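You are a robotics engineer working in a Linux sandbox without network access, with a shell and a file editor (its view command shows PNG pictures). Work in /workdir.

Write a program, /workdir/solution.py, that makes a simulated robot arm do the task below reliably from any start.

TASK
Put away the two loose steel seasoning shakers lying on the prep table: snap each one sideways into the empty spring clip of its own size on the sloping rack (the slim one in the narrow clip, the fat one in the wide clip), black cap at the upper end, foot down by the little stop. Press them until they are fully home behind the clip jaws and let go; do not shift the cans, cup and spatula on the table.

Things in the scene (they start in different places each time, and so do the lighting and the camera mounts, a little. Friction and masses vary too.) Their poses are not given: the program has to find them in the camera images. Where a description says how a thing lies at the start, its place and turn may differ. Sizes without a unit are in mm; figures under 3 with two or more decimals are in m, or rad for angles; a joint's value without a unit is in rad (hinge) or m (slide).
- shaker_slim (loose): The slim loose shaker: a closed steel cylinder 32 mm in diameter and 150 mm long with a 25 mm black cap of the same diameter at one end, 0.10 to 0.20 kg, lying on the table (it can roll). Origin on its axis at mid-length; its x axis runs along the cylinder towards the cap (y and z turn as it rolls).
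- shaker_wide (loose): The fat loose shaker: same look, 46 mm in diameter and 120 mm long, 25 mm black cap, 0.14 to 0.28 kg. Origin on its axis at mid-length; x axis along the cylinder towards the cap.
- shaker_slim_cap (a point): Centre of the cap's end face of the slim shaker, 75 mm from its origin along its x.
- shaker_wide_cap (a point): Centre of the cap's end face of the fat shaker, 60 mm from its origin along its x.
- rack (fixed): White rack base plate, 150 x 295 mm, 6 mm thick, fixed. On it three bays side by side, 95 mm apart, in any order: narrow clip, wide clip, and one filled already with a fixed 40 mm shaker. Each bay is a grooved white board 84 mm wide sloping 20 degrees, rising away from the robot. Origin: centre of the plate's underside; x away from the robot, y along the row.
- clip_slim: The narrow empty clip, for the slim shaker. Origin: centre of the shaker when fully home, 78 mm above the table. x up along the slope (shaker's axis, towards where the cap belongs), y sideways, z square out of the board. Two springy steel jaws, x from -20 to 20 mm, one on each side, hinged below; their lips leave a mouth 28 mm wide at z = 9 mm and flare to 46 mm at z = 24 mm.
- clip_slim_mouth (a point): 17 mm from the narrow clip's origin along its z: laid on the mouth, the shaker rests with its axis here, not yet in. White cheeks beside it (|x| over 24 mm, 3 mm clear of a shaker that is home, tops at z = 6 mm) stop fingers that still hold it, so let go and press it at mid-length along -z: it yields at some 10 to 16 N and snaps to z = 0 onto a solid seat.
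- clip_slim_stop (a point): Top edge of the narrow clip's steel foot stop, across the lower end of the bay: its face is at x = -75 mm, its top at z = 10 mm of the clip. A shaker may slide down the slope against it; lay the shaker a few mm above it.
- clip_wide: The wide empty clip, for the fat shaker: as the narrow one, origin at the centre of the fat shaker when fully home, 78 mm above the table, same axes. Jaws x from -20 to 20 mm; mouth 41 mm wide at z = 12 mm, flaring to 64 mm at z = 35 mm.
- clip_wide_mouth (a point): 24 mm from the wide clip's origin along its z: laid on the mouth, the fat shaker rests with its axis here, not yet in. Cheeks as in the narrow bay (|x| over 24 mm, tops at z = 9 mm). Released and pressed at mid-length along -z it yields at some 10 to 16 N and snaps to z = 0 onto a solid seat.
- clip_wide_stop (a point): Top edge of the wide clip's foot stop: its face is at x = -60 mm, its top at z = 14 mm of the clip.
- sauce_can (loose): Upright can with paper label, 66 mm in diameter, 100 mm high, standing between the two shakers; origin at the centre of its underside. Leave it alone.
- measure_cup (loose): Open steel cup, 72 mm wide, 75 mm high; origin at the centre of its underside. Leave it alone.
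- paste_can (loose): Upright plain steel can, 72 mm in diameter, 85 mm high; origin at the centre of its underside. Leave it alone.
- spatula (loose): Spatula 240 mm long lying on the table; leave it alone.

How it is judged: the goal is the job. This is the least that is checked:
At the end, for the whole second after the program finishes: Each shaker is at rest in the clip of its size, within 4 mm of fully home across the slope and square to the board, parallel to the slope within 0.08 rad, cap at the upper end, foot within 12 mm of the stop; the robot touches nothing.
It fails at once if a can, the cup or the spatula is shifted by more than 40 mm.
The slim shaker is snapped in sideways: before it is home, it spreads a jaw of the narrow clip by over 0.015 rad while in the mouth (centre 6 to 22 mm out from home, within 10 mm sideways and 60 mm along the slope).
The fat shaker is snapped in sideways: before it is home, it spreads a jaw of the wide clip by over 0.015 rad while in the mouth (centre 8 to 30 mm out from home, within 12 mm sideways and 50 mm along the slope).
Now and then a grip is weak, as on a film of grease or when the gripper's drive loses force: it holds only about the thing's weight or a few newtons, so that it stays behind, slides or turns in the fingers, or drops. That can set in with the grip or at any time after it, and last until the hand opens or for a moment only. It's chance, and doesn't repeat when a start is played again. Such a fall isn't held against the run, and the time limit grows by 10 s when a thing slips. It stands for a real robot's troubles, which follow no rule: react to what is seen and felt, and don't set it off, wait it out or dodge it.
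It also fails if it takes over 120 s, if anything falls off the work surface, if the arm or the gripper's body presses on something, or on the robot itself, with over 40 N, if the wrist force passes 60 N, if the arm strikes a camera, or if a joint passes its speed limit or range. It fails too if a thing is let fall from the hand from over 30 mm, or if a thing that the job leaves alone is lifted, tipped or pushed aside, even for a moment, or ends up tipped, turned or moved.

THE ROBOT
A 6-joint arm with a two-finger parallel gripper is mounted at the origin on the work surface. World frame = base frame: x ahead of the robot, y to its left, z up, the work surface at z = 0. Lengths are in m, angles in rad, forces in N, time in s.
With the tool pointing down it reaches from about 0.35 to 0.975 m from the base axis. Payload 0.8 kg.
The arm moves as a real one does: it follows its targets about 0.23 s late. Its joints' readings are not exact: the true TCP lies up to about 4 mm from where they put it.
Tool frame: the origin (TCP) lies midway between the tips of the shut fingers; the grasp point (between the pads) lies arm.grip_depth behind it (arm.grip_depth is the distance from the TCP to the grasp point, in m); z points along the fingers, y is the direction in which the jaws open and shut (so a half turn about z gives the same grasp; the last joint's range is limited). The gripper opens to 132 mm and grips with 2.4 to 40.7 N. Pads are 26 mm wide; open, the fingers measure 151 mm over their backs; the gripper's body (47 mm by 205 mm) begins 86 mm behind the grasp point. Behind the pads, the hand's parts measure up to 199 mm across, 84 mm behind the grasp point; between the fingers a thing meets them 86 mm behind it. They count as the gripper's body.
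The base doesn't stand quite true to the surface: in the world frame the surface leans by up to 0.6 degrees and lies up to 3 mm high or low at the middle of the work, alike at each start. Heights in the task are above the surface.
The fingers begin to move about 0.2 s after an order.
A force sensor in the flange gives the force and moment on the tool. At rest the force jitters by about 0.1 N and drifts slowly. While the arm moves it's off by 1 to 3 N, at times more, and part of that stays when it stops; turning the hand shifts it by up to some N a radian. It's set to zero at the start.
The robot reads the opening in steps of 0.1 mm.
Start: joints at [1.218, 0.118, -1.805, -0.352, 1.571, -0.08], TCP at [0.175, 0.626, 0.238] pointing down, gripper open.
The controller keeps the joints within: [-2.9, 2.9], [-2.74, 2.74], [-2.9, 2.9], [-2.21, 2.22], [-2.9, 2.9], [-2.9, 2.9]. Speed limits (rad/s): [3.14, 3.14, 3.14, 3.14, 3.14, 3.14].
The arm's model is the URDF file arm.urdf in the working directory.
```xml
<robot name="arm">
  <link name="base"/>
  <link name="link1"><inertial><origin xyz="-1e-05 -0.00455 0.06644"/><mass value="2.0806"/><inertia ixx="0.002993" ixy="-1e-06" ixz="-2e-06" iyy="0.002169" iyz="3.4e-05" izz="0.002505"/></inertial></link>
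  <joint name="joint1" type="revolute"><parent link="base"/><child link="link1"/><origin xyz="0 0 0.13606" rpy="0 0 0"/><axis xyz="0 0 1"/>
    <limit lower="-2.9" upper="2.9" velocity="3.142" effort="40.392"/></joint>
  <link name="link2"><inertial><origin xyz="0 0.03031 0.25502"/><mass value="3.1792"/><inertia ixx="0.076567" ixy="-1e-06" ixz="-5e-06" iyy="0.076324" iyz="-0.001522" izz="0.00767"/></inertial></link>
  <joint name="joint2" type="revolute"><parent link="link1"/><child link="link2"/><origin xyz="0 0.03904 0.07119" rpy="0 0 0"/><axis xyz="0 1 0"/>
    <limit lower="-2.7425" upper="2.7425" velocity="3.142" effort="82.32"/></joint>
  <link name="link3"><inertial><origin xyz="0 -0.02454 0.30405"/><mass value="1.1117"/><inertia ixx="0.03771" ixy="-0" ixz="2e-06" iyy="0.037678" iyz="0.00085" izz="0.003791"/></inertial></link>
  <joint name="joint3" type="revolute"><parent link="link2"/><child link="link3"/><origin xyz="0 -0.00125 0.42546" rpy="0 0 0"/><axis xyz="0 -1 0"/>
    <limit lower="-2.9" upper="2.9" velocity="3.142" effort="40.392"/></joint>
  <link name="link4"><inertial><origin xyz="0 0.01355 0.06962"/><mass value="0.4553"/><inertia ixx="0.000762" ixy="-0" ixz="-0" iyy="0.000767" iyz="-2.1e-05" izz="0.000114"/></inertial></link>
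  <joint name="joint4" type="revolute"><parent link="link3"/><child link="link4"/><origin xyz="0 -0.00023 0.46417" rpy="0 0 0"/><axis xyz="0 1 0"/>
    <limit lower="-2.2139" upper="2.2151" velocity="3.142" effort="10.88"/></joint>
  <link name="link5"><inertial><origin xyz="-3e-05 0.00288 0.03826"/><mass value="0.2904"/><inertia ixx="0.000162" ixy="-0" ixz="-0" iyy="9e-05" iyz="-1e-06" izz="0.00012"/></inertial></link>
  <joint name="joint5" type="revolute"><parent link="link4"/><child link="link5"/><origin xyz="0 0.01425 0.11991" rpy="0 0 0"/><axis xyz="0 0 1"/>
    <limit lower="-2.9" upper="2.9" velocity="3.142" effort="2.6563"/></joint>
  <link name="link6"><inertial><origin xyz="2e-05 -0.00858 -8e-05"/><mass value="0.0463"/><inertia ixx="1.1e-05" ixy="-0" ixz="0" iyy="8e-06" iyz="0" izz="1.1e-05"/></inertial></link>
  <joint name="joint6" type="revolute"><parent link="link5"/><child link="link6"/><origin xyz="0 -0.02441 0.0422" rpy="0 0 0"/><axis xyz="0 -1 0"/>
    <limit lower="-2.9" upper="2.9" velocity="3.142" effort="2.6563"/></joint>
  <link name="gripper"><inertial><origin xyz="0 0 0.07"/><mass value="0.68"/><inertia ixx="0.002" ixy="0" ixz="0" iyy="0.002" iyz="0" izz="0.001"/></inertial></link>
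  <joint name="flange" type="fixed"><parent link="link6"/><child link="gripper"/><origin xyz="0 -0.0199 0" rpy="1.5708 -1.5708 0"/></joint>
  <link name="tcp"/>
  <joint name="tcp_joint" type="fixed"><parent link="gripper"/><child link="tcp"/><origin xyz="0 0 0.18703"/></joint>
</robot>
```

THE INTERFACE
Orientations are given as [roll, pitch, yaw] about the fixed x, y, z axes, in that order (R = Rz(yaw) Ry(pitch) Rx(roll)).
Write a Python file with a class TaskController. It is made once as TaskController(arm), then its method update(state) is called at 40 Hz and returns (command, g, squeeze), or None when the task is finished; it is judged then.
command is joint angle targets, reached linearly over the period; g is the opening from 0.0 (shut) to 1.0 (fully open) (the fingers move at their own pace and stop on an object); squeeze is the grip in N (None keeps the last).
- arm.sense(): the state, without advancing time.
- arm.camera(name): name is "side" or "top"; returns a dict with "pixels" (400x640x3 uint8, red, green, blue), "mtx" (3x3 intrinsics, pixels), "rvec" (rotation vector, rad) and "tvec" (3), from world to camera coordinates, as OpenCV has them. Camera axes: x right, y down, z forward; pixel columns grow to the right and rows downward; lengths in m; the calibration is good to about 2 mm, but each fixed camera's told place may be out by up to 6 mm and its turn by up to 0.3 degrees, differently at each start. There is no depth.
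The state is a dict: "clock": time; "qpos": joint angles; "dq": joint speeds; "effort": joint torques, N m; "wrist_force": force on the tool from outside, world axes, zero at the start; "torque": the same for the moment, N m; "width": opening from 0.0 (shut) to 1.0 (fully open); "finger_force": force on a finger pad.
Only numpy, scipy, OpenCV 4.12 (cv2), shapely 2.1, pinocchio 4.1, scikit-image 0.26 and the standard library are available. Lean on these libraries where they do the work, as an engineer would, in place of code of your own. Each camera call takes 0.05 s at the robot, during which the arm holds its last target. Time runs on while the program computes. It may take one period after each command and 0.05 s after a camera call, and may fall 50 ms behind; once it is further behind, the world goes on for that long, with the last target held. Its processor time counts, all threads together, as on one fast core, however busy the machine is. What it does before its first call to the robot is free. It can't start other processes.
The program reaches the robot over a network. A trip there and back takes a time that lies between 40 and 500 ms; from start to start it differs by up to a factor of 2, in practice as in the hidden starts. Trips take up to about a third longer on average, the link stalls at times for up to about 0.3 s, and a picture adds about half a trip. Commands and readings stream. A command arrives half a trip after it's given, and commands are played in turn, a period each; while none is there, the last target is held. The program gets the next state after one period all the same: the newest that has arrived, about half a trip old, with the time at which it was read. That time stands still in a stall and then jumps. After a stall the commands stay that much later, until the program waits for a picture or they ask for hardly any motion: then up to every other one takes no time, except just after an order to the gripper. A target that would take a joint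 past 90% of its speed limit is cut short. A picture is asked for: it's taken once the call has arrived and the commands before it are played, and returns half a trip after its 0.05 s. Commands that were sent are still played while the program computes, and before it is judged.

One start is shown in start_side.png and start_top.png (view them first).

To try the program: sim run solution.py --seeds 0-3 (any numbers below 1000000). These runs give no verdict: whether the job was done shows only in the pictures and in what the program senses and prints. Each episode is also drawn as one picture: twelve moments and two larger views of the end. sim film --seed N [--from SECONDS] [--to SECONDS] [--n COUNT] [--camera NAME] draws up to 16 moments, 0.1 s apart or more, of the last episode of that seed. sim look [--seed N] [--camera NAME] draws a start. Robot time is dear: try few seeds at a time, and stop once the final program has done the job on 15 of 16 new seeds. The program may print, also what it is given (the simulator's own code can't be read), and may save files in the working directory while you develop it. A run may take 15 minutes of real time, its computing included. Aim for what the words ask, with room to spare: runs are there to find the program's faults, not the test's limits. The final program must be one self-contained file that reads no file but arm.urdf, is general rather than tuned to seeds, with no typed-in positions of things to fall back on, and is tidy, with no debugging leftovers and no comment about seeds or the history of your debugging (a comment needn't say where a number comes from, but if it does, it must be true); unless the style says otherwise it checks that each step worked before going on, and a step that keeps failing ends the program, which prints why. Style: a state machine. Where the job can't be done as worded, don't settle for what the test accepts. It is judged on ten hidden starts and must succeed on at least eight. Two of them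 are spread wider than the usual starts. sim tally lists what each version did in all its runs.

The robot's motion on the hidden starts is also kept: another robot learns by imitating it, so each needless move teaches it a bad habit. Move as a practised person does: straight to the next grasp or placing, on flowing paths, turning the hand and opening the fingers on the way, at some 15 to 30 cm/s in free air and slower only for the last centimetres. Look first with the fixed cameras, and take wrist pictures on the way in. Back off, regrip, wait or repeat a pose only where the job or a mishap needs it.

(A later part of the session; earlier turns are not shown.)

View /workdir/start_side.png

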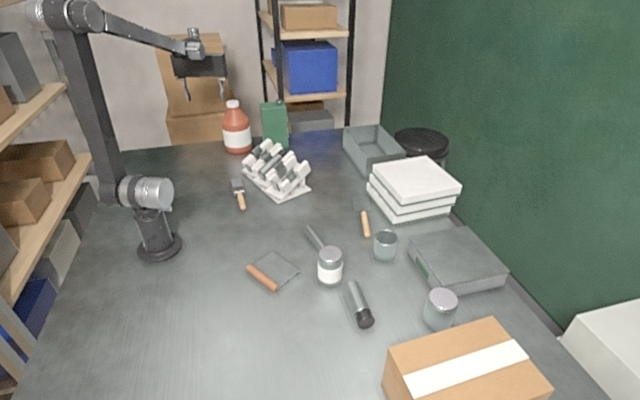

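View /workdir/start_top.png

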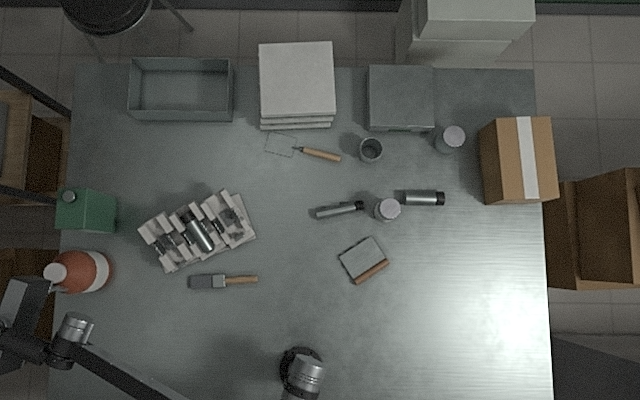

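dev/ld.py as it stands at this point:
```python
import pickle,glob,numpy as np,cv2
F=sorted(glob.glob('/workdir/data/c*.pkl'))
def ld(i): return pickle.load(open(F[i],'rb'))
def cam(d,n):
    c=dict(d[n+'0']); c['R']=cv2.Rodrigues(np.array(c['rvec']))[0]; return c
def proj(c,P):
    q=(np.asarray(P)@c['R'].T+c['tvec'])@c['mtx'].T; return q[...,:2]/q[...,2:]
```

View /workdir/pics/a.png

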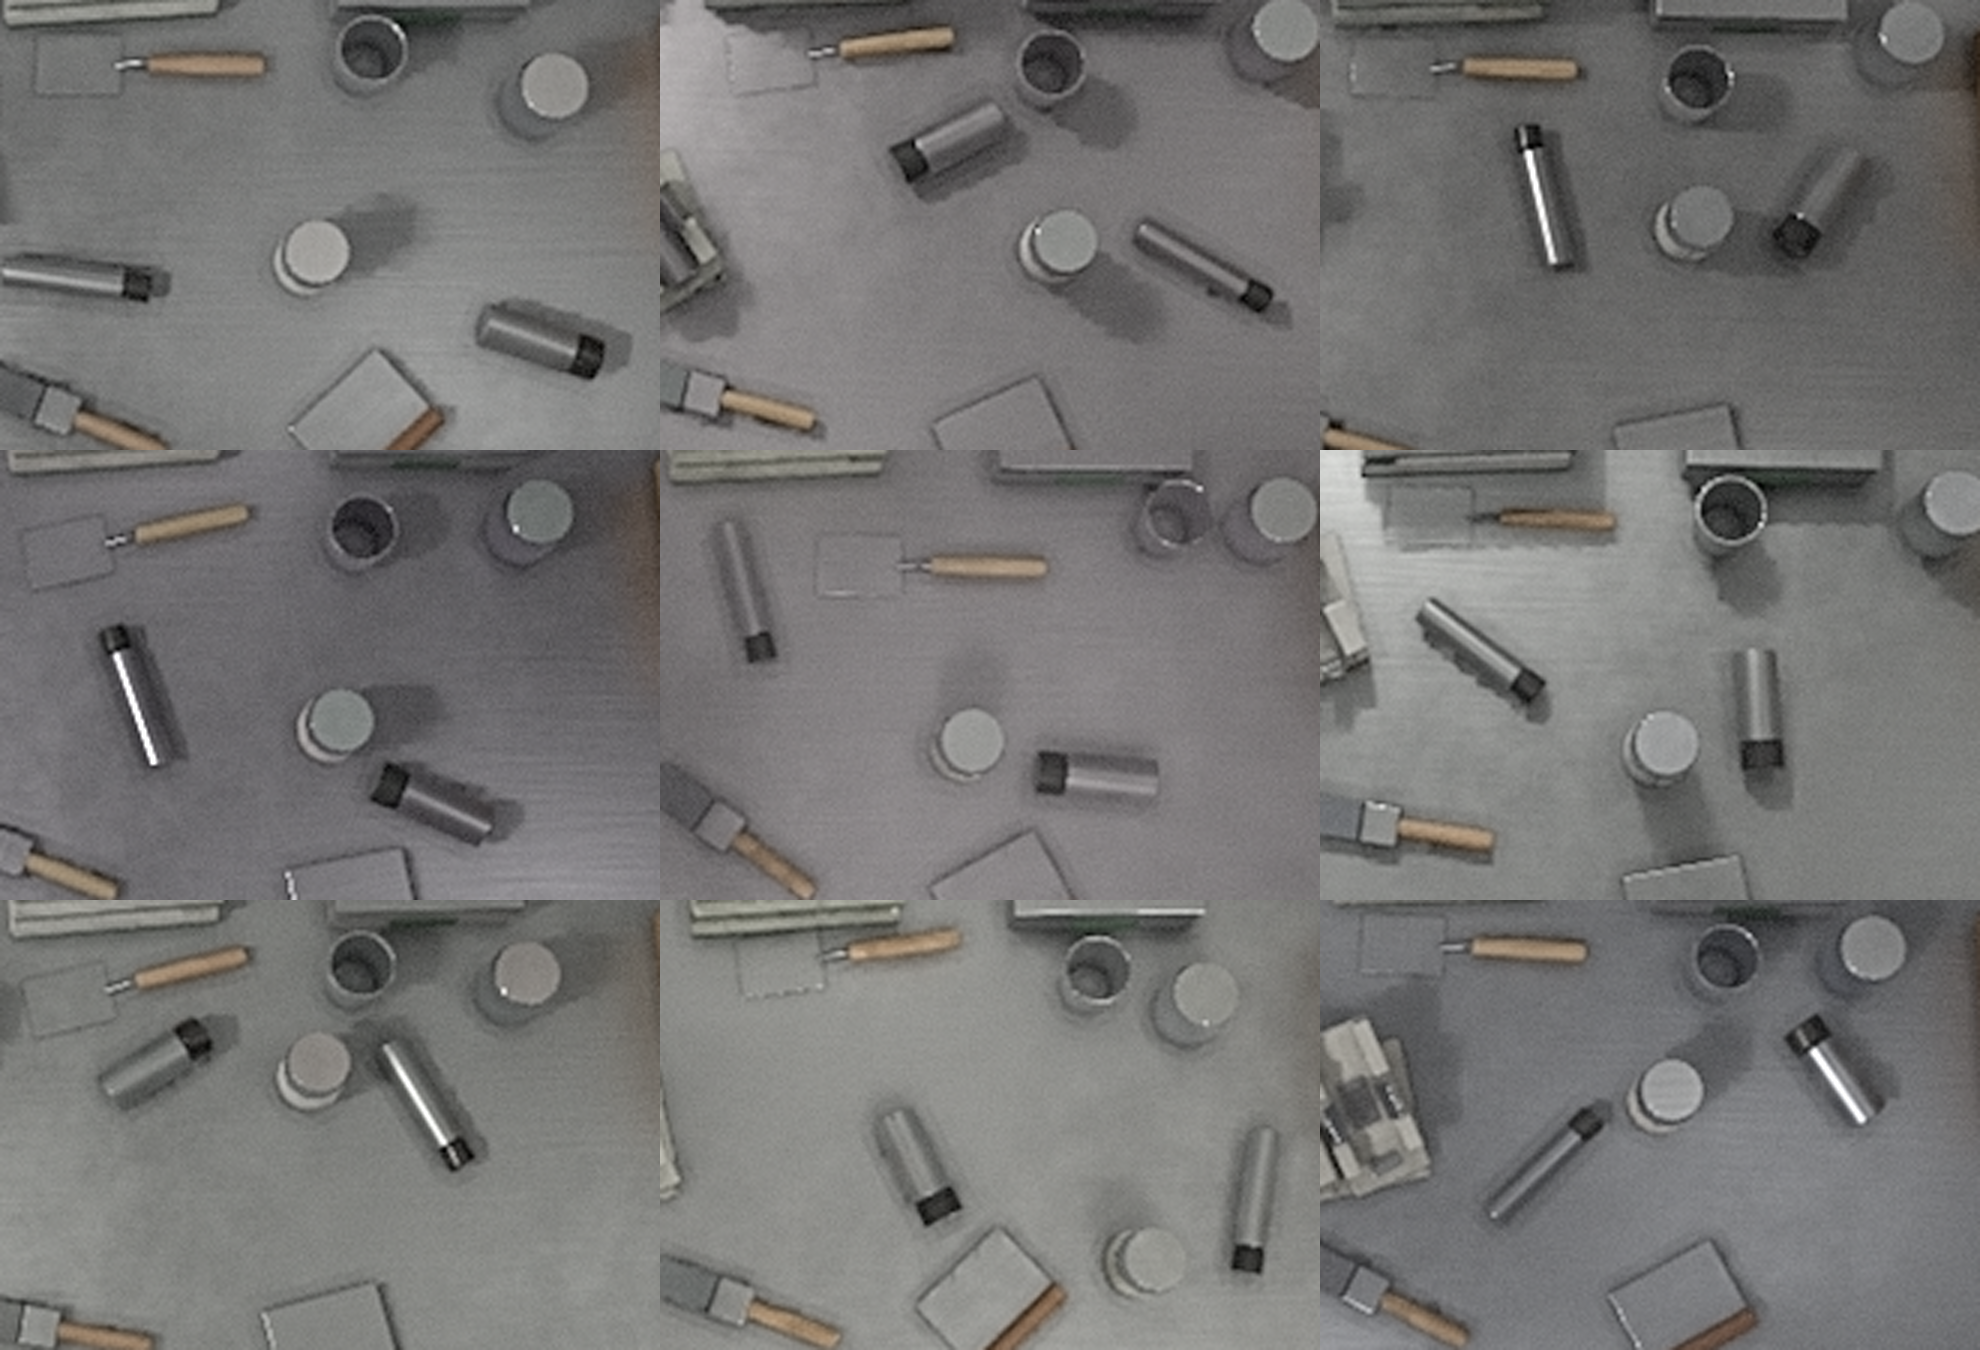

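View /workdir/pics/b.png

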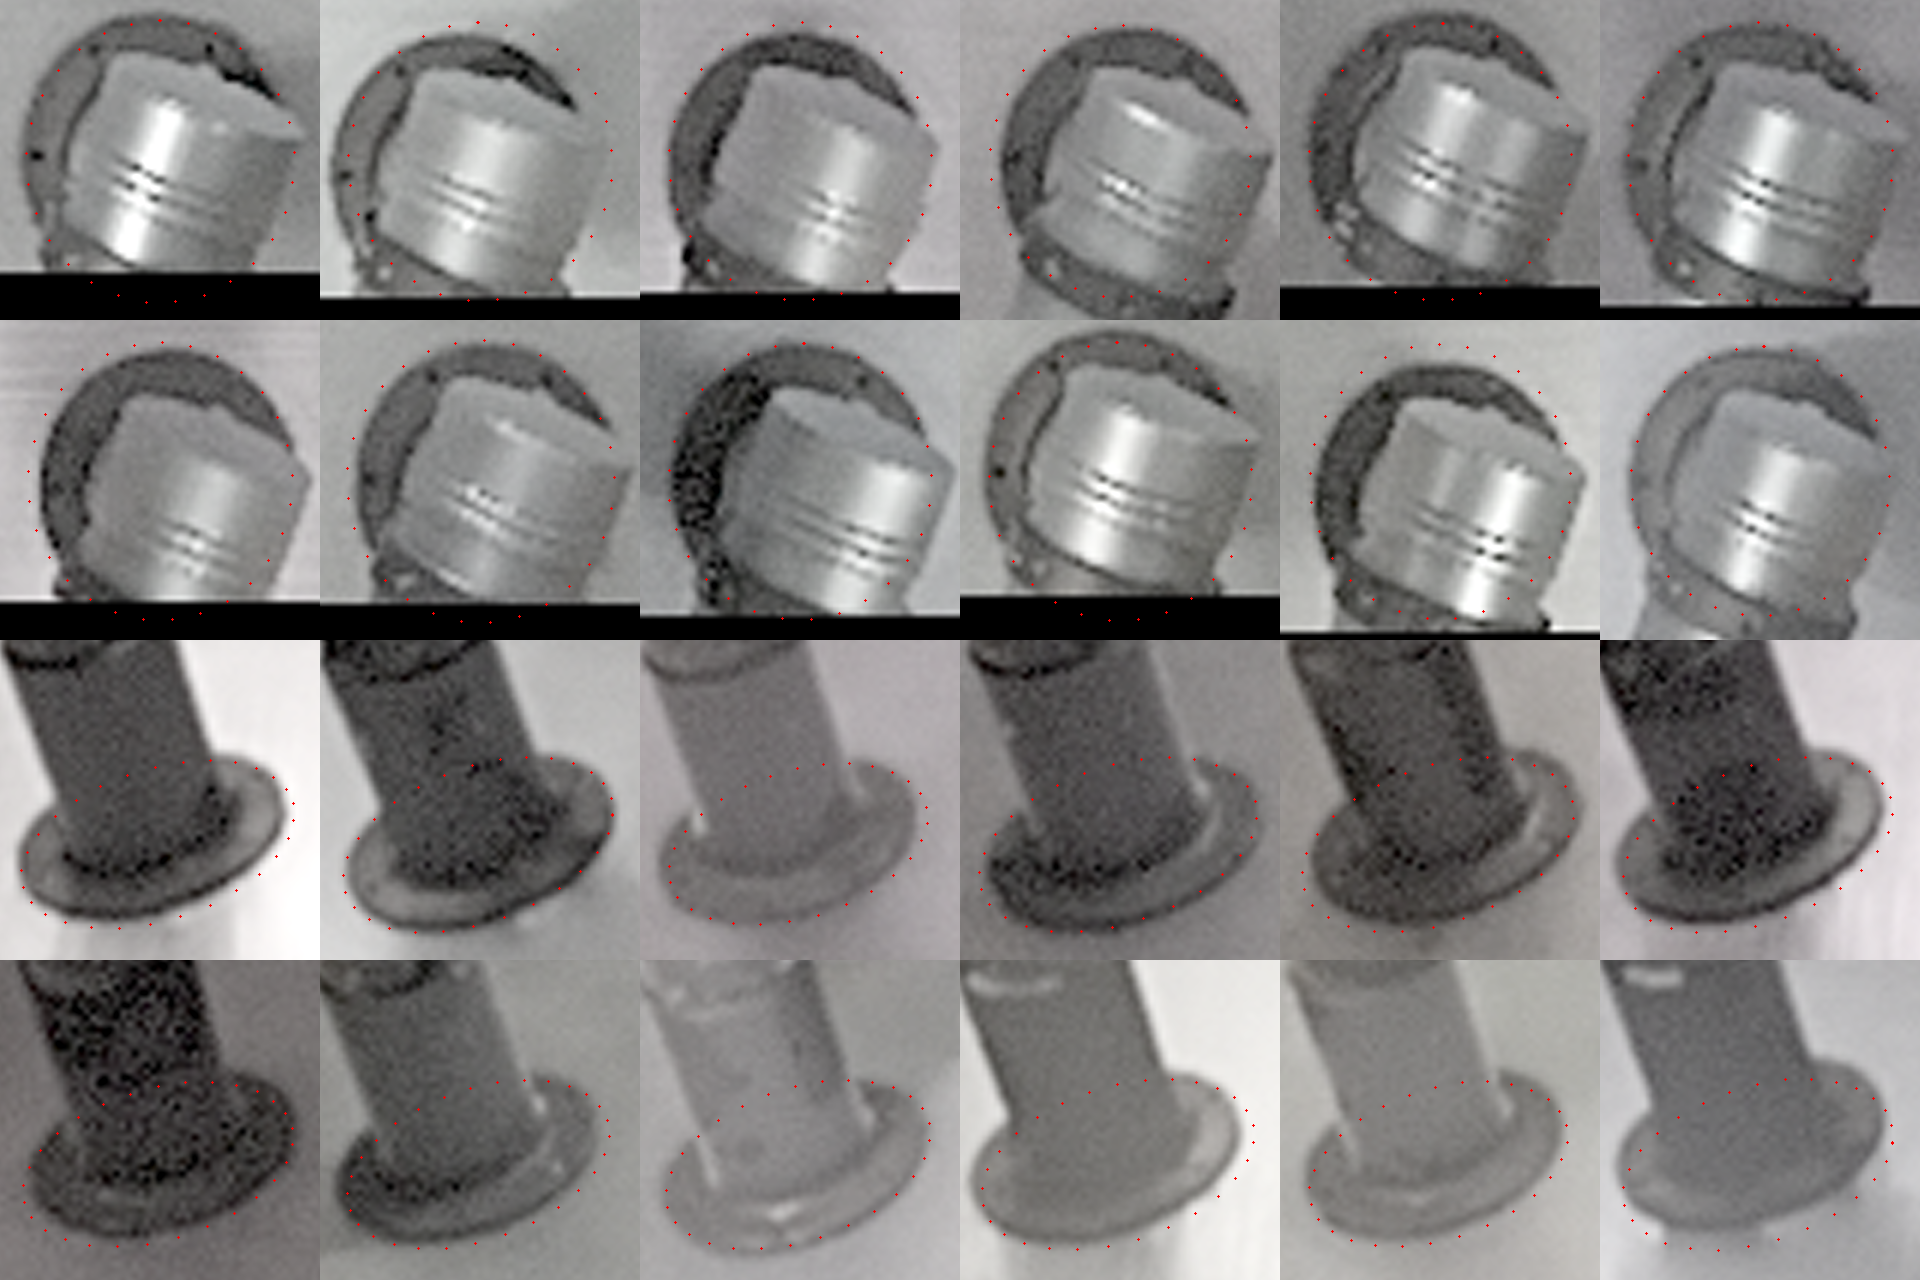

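```bash
cd /workdir/dev; cat > vis.py <<'E'
import itertools
import cv2, numpy as np
from scipy.spatial.transform import Rotation
cv2.setNumThreads(1)
def pose(xyz=(0,0,0), rpy=(0,0,0)):
    T=np.eye(4); T[:3,:3]=Rotation.from_euler('xyz',rpy).as_matrix(); T[:3,3]=xyz; return T
def apply(T,P): return np.asarray(P)@T[:3,:3].T+T[:3,3]
SLOPE=np.radians(20)
class View:
    def __init__(s,shot):
        s.rgb=shot['pixels']; s.K=np.asarray(shot['mtx'])
        s.T=np.eye(4); s.T[:3,:3]=cv2.Rodrigues(np.asarray(shot['rvec'],float))[0]; s.T[:3,3]=np.ravel(shot['tvec'])
        s.grey=np.log(cv2.GaussianBlur(s.rgb.astype('f4').mean(2),(0,0),0.6)+20)
    def project(s,P):
        q=apply(s.T,P)@s.K.T; return q[...,:2]/q[...,2:]
    def sample(s,P,img=None):
        uv=s.project(P).astype('f4'); img=s.grey if img is None else img
        out=cv2.remap(img,uv.reshape(-1,uv.shape[-2],2),None,cv2.INTER_LINEAR,borderMode=cv2.BORDER_REPLICATE)
        return out.reshape(uv.shape[:-1]+img.shape[2:])
CORN=np.array(list(itertools.product((0,1),repeat=3)))
class Solid:
    def __init__(s,name,x,y,z,T=np.eye(4),round=False):
        s.name=name; s.lo,s.hi=np.sort([x,y,z],axis=1).T; s.T=T; s.round=round
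    def corners(s): return apply(s.T,s.lo+CORN*(s.hi-s.lo))
    def hit(s,o,d):
        a,b=(s.lo-o)/d,(s.hi-o)/d
        near,far=np.minimum(a,b),np.maximum(a,b)
        if s.round:
            A=d[...,1]**2+d[...,2]**2; B=d[...,1]*o[1]+d[...,2]*o[2]
            D=B*B-A*(o[1]**2+o[2]**2-s.hi[1]**2); q=np.sqrt(np.maximum(D,0))
            n=(-B-q)/A; f=(-B+q)/A
            t=np.maximum(n,near[...,0]); ok=(D>0)&(t<np.minimum(f,far[...,0]))
            across=(o[1]*d[...,2]-o[2]*d[...,1])/np.sqrt(A)/s.hi[1]
            face=np.where(n>near[...,0],1+np.clip((across+1)*3.5,0,6).astype(int),0)
        else:
            t=near.max(-1); ok=t<far.min(-1); face=near.argmax(-1)
        return np.where(ok,t,np.inf),face
SS=3
def render(view,solids,T,box):
    u0,v0,u1,v1=box
    u=u0+(np.arange((u1-u0)*SS)+.5)/SS-.5; v=v0+(np.arange((v1-v0)*SS)+.5)/SS-.5
    rays=np.dstack([*np.meshgrid(u,v),np.ones((len(v),len(u)))])@np.linalg.inv(view.K).T
    depth=np.full(rays.shape[:2],np.inf); label=np.zeros(depth.shape,int)
    names=sorted({s.name for s in solids})
    for s in solids:
        uv=(view.project(apply(T,s.corners()))-(u0,v0)+.5)*SS
        a,b=np.maximum(uv.min(0).astype(int),0),np.maximum(uv.max(0).astype(int)+1,0)
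        w=np.s_[a[1]:b[1],a[0]:b[0]]
        M=np.linalg.inv(view.T@T@s.T)
        t,face=s.hit(M[:3,3],rays[w]@M[:3,:3].T)
        m=t<depth[w]; depth[w][m]=t[m]; label[w][m]=1+8*names.index(s.name)+face[m]
    return label,depth,names
def window(view,solids,T,margin):
    uv=view.project(apply(T,np.vstack([s.corners() for s in solids])))
    h,w=view.grey.shape
    return (*np.clip(uv.min(0).astype(int)-margin,0,(w-2,h-2)),*np.clip(uv.max(0).astype(int)+margin+2,2,(w,h)))
def cover(view,solids,T,box,blur):
    label,depth,names=render(view,solids,T,box)
    ids=np.unique(label); size=(box[2]-box[0],box[3]-box[1])
    C=np.dstack([cv2.GaussianBlur(cv2.resize((label==i).astype('f4'),size,interpolation=cv2.INTER_AREA),(0,0),blur) for i in ids])
    return C,ids,names
D=dict(x0=0.,top=.078,low=0.,floor=.012,bl=-.085,bt=.008,seat=.02,seatw=.5,fl=.065,stw=.6,stt=.004,ctop=0.,out=.042,inn=.003,gap=.024,jaw=.02,post=.06,capl=.025,h=.078)
def bay(r,half,i,filled,D=D):
    T=pose((D['x0'],(i-1)*.095,D['h']),(0,-SLOPE,0)); fl=-r-D['floor']; k='%d'%i
    S=[Solid('board',(D['bl'],D['top']),(-.042,.042),(fl-D['bt'],fl),T),
       Solid('seat',(-D['seat'],D['seat']),(-r*D['seatw'],r*D['seatw']),(fl,-r),T),
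       Solid('stop'+k,(-half-D['stt'],-half),(-r*D['stw'],r*D['stw']),(fl,.62*r),T)]
    for s in (-1,1):
        y=(s*(r+D['inn']),s*D['out'])
        S+=[Solid('cheek',(D['gap'],D['top']),y,(fl,.38*r+D['ctop']),T),Solid('cheek',(-half+D['low'],-D['gap']),y,(fl,.38*r+D['ctop']),T)]
        J=(-D['jaw'],D['jaw'])
        for (ya,za),(yb,zb) in (((r,fl),(r,0)),((r,0),(.88*r,.54*r)),((.88*r,.54*r),(1.41*r,1.51*r))):
            S.append(Solid('jaw%d'%s,J,(0,np.hypot(yb-ya,zb-za)),(-.001,.001),T@pose((0,s*(ya+.001),za),(np.arctan2(zb-za,s*(yb-ya)),0,0))))
    if filled:
        S+=[Solid('body',(-half,half-D['capl']),(-r,r),(-r,r),T,True),Solid('cap',(half-D['capl'],half),(-r,r),(-r,r),T,True)]
    return S
def rack(order,D=D):
    S=[Solid('plate',(-.075,.075),(-.1475,.1475),(0,.006))]
    for i,k in enumerate(order):
        S+=bay(*{'slim':(.016,.075),'wide':(.023,.06),'full':(.02,D['fl'])}[k],i,k=='full',D)
    return S
def planar(p,z=0): return pose((p[0],p[1],z),(0,0,p[2]))
def fit(view,solids,p,place=planar,blurs=(2,1.2,.8,.8),show=False,margin=4):
    p=np.array(p,float)
    for blur in blurs:
        T=place(p); box=window(view,solids,T,margin+4); u0,v0,u1,v1=box
        C,ids,names=cover(view,solids,T,box,blur)
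        img=view.grey[v0:v1,u0:u1]
        if blur>.85: img=cv2.GaussianBlur(img,(0,0),np.sqrt(blur**2-.64))
        m=cv2.dilate((C[...,0]<.5).astype('u1'),cv2.getStructuringElement(cv2.MORPH_ELLIPSE,(2*margin+1,)*2))>0
        U,V=np.meshgrid(np.arange(u0,u1,dtype='f4'),np.arange(v0,v1,dtype='f4'))
        B=np.dstack([C,C[...,0]*(U-U.mean())/50,C[...,0]*(V-V.mean())/50]); Bm=B[m].astype(float)
        P=np.linalg.solve(Bm.T@Bm+1e-3*np.eye(Bm.shape[1]),Bm.T)
        pts=np.vstack([s.corners() for s in solids]); uv0=view.project(apply(T,pts)); A=np.linalg.pinv(np.c_[uv0,np.ones(len(uv0))])
        G=np.c_[U[m],V[m],np.ones(m.sum())]
        flow=np.array([G@(A@(view.project(apply(place(p+1e-4*e),pts))-uv0))*1e4 for e in np.eye(len(p))])
        d=np.zeros(len(p))
        for it in range(6):
            uv=(G[:,:2]-(u0,v0)+np.tensordot(d,flow,1)).astype('f4')
            I=cv2.remap(img,uv[None],None,cv2.INTER_LINEAR,borderMode=cv2.BORDER_REPLICATE)[0].astype(float)
            c=P@(I-I.mean())+np.r_[np.full(len(ids),I.mean()),0,0]; model=B@c; r=I-model[m]
            gy,gx=np.gradient(model); J=(flow[...,0]*gx[m]+flow[...,1]*gy[m]).T; J-=Bm@(P@J)
            w=1/(1+(r/(2*r.std()))**2)
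            d-=np.linalg.lstsq(J*np.sqrt(w)[:,None],r*np.sqrt(w),rcond=None)[0]
        p+=d
    if show: return p,r.var()/I.var(),img,np.where(m,model,img)
    return p,r.var()/I.var()
def grid(xs,ys,z):
    X,Y=np.meshgrid(xs,ys,indexing='ij'); return np.dstack([X,Y,np.full(X.shape,z)])
def rack_coarse(view):
    st=.004; xs=np.arange(.15,1.0,st); ys=np.arange(-.8,.8,st)
    img=view.sample(grid(xs,ys,.085)); img=cv2.GaussianBlur(img,(0,0),1)-cv2.GaussianBlur(img,(0,0),8)
    g=grid(np.arange(-40,41)*st,np.arange(-40,41)*st,0); best=[]
    for yaw in np.arange(-1.2,1.21,.1):
        L=g@pose(rpy=(0,0,yaw))[:3,:3]; x=L[...,0]; b=np.round(L[...,1]/.095); y=np.abs(L[...,1]-b*.095)
        ins=(np.abs(b)<=1)&(x>-.066)&(x<.072)&(y<.042)
        base=np.where(np.abs(x)<.022,-1.,np.where(y>.022,1.,.2))*ins
        for i in range(3):
            t=base.copy(); m=ins&(b==i-1)&(y<.021)&(x<.06); t[m]=np.where(x[m]>.036,-2.5,-.4)
            R=cv2.matchTemplate(img,cv2.GaussianBlur(t.astype('f4'),(0,0),1),cv2.TM_CCOEFF_NORMED)
            _,s,_,(j,k)=cv2.minMaxLoc(R); best.append((s,xs[k+40],ys[j+40],yaw,i))
    return sorted(best)[::-1]
E
cat > t1.py <<'E'
from ld import *
from vis import *
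import time
out=[];res=[]
for i in range(12):
    d=ld(i);top,side=View(d['top0']),View(d['side0'])
    t=time.time();b=rack_coarse(top);t1=time.time()
    s,x,y,yaw,k=b[0];rs=[]
    for o in (['slim','wide'],['wide','slim']):
        o.insert(k,'full');p,e,a,m=fit(top,rack(o),(x,y,yaw),show=True);rs.append((e,o,p,a,m))
    rs.sort(key=lambda r:r[0]);e,o,p,a,m=rs[0]
    p2,e2,a2,m2=fit(side,rack(o),p,show=True)
    print(i,np.round(b[0],3),round([c[0] for c in b if c[4]!=k][0],2),o,round(e,2),round(rs[1][0],2),p.round(4),(p2-p).round(4),round(e2,2),round(t1-t,2),round(time.time()-t1,2))
    res.append((o,p,p2))
    f=lambda a,k:cv2.resize(cv2.copyMakeBorder(np.clip((np.exp(a)-20)*1.2,0,255).astype('u1'),0,200,0,200,0)[:130*4//k,:140*4//k],(490,455),interpolation=cv2.INTER_CUBIC)
    if i in (0,2,8,10): out.append(np.hstack([f(a,4),f(m,4),f(a2,5),f(m2,5)]))
cv2.imwrite('../pics/a.png',np.vstack(out));pickle.dump(res,open('racks.pkl','wb'))
E
OMP_NUM_THREADS=1 python t1.py
```

View /workdir/pics/a.png

```text
0 [0.515 0.534 0.344 0.2   2.   ] 0.46 ['slim', 'wide', 'full'] 0.6 0.61 [0.5353 0.3356 0.2721] [-0.0086 -0.0137 -0.0133] 0.4 0.1 0.6
1 [0.498 0.582 0.26  0.7   0.   ] 0.41 ['full', 'slim', 'wide'] 0.54 0.59 [0.5823 0.2567 0.729 ] [ 0.0078 -0.0203 -0.0878] 0.38 0.1 0.66
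2 [0.619 0.534 0.336 0.2   1.   ] 0.54 ['slim', 'full', 'wide'] 0.44 0.51 [0.5337 0.32   0.3574] [-0.001   0.005  -0.0871] 0.28 0.14 0.73
3 [0.552 0.738 0.304 0.    0.   ] 0.53 ['full', 'slim', 'wide'] 0.49 0.5 [0.7446 0.3045 0.026 ] [ 0.0081 -0.0419  0.2265] 0.67 0.13 0.47
4 [0.505 0.538 0.336 0.2   2.   ] 0.47 ['wide', 'slim', 'full'] 0.46 0.49 [0.5422 0.3226 0.3117] [-0.0072 -0.0014 -0.0583] 0.4 0.14 0.75
5 [0.5   0.522 0.392 0.4   1.   ] 0.49 ['wide', 'full', 'slim'] 0.59 0.62 [0.5212 0.3901 0.4124] [-0.0011  0.0044 -0.0534] 0.39 0.14 0.85
6 [0.599 0.462 0.336 0.3   1.   ] 0.49 ['wide', 'full', 'slim'] 0.49 0.52 [0.4645 0.3254 0.3955] [ 0.0077  0.0083 -0.0124] 0.34 0.15 0.82
7 [0.532 0.546 0.292 0.3   1.   ] 0.48 ['slim', 'full', 'wide'] 0.47 0.49 [0.5481 0.2764 0.3322] [-0.0025  0.0142  0.0003] 0.32 0.14 0.73
8 [0.486 0.498 0.236 0.5   2.   ] 0.42 ['slim', 'wide', 'full'] 0.48 0.59 [0.5124 0.2321 0.653 ] [-0.0098 -0.0104 -0.0866] 0.35 0.1 0.66
9 [0.477 0.57  0.344 0.5   1.   ] 0.44 ['wide', 'full', 'slim'] 0.5 0.6 [0.5752 0.3292 0.6741] [-0.0165 -0.0033 -0.0966] 0.48 0.09 0.63
10 [0.61  0.482 0.324 0.2   2.   ] 0.48 ['wide', 'slim', 'full'] 0.48 0.51 [0.4841 0.3153 0.2783] [ 0.0083  0.0054 -0.0295] 0.38 0.09 0.53
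11 [0.501 0.47  0.204 0.2   2.   ] 0.46 ['wide', 'slim', 'full'] 0.59 0.61 [0.4756 0.1946 0.3353] [-0.0028  0.0076 -0.0167] 0.4 0.09 0.56
```

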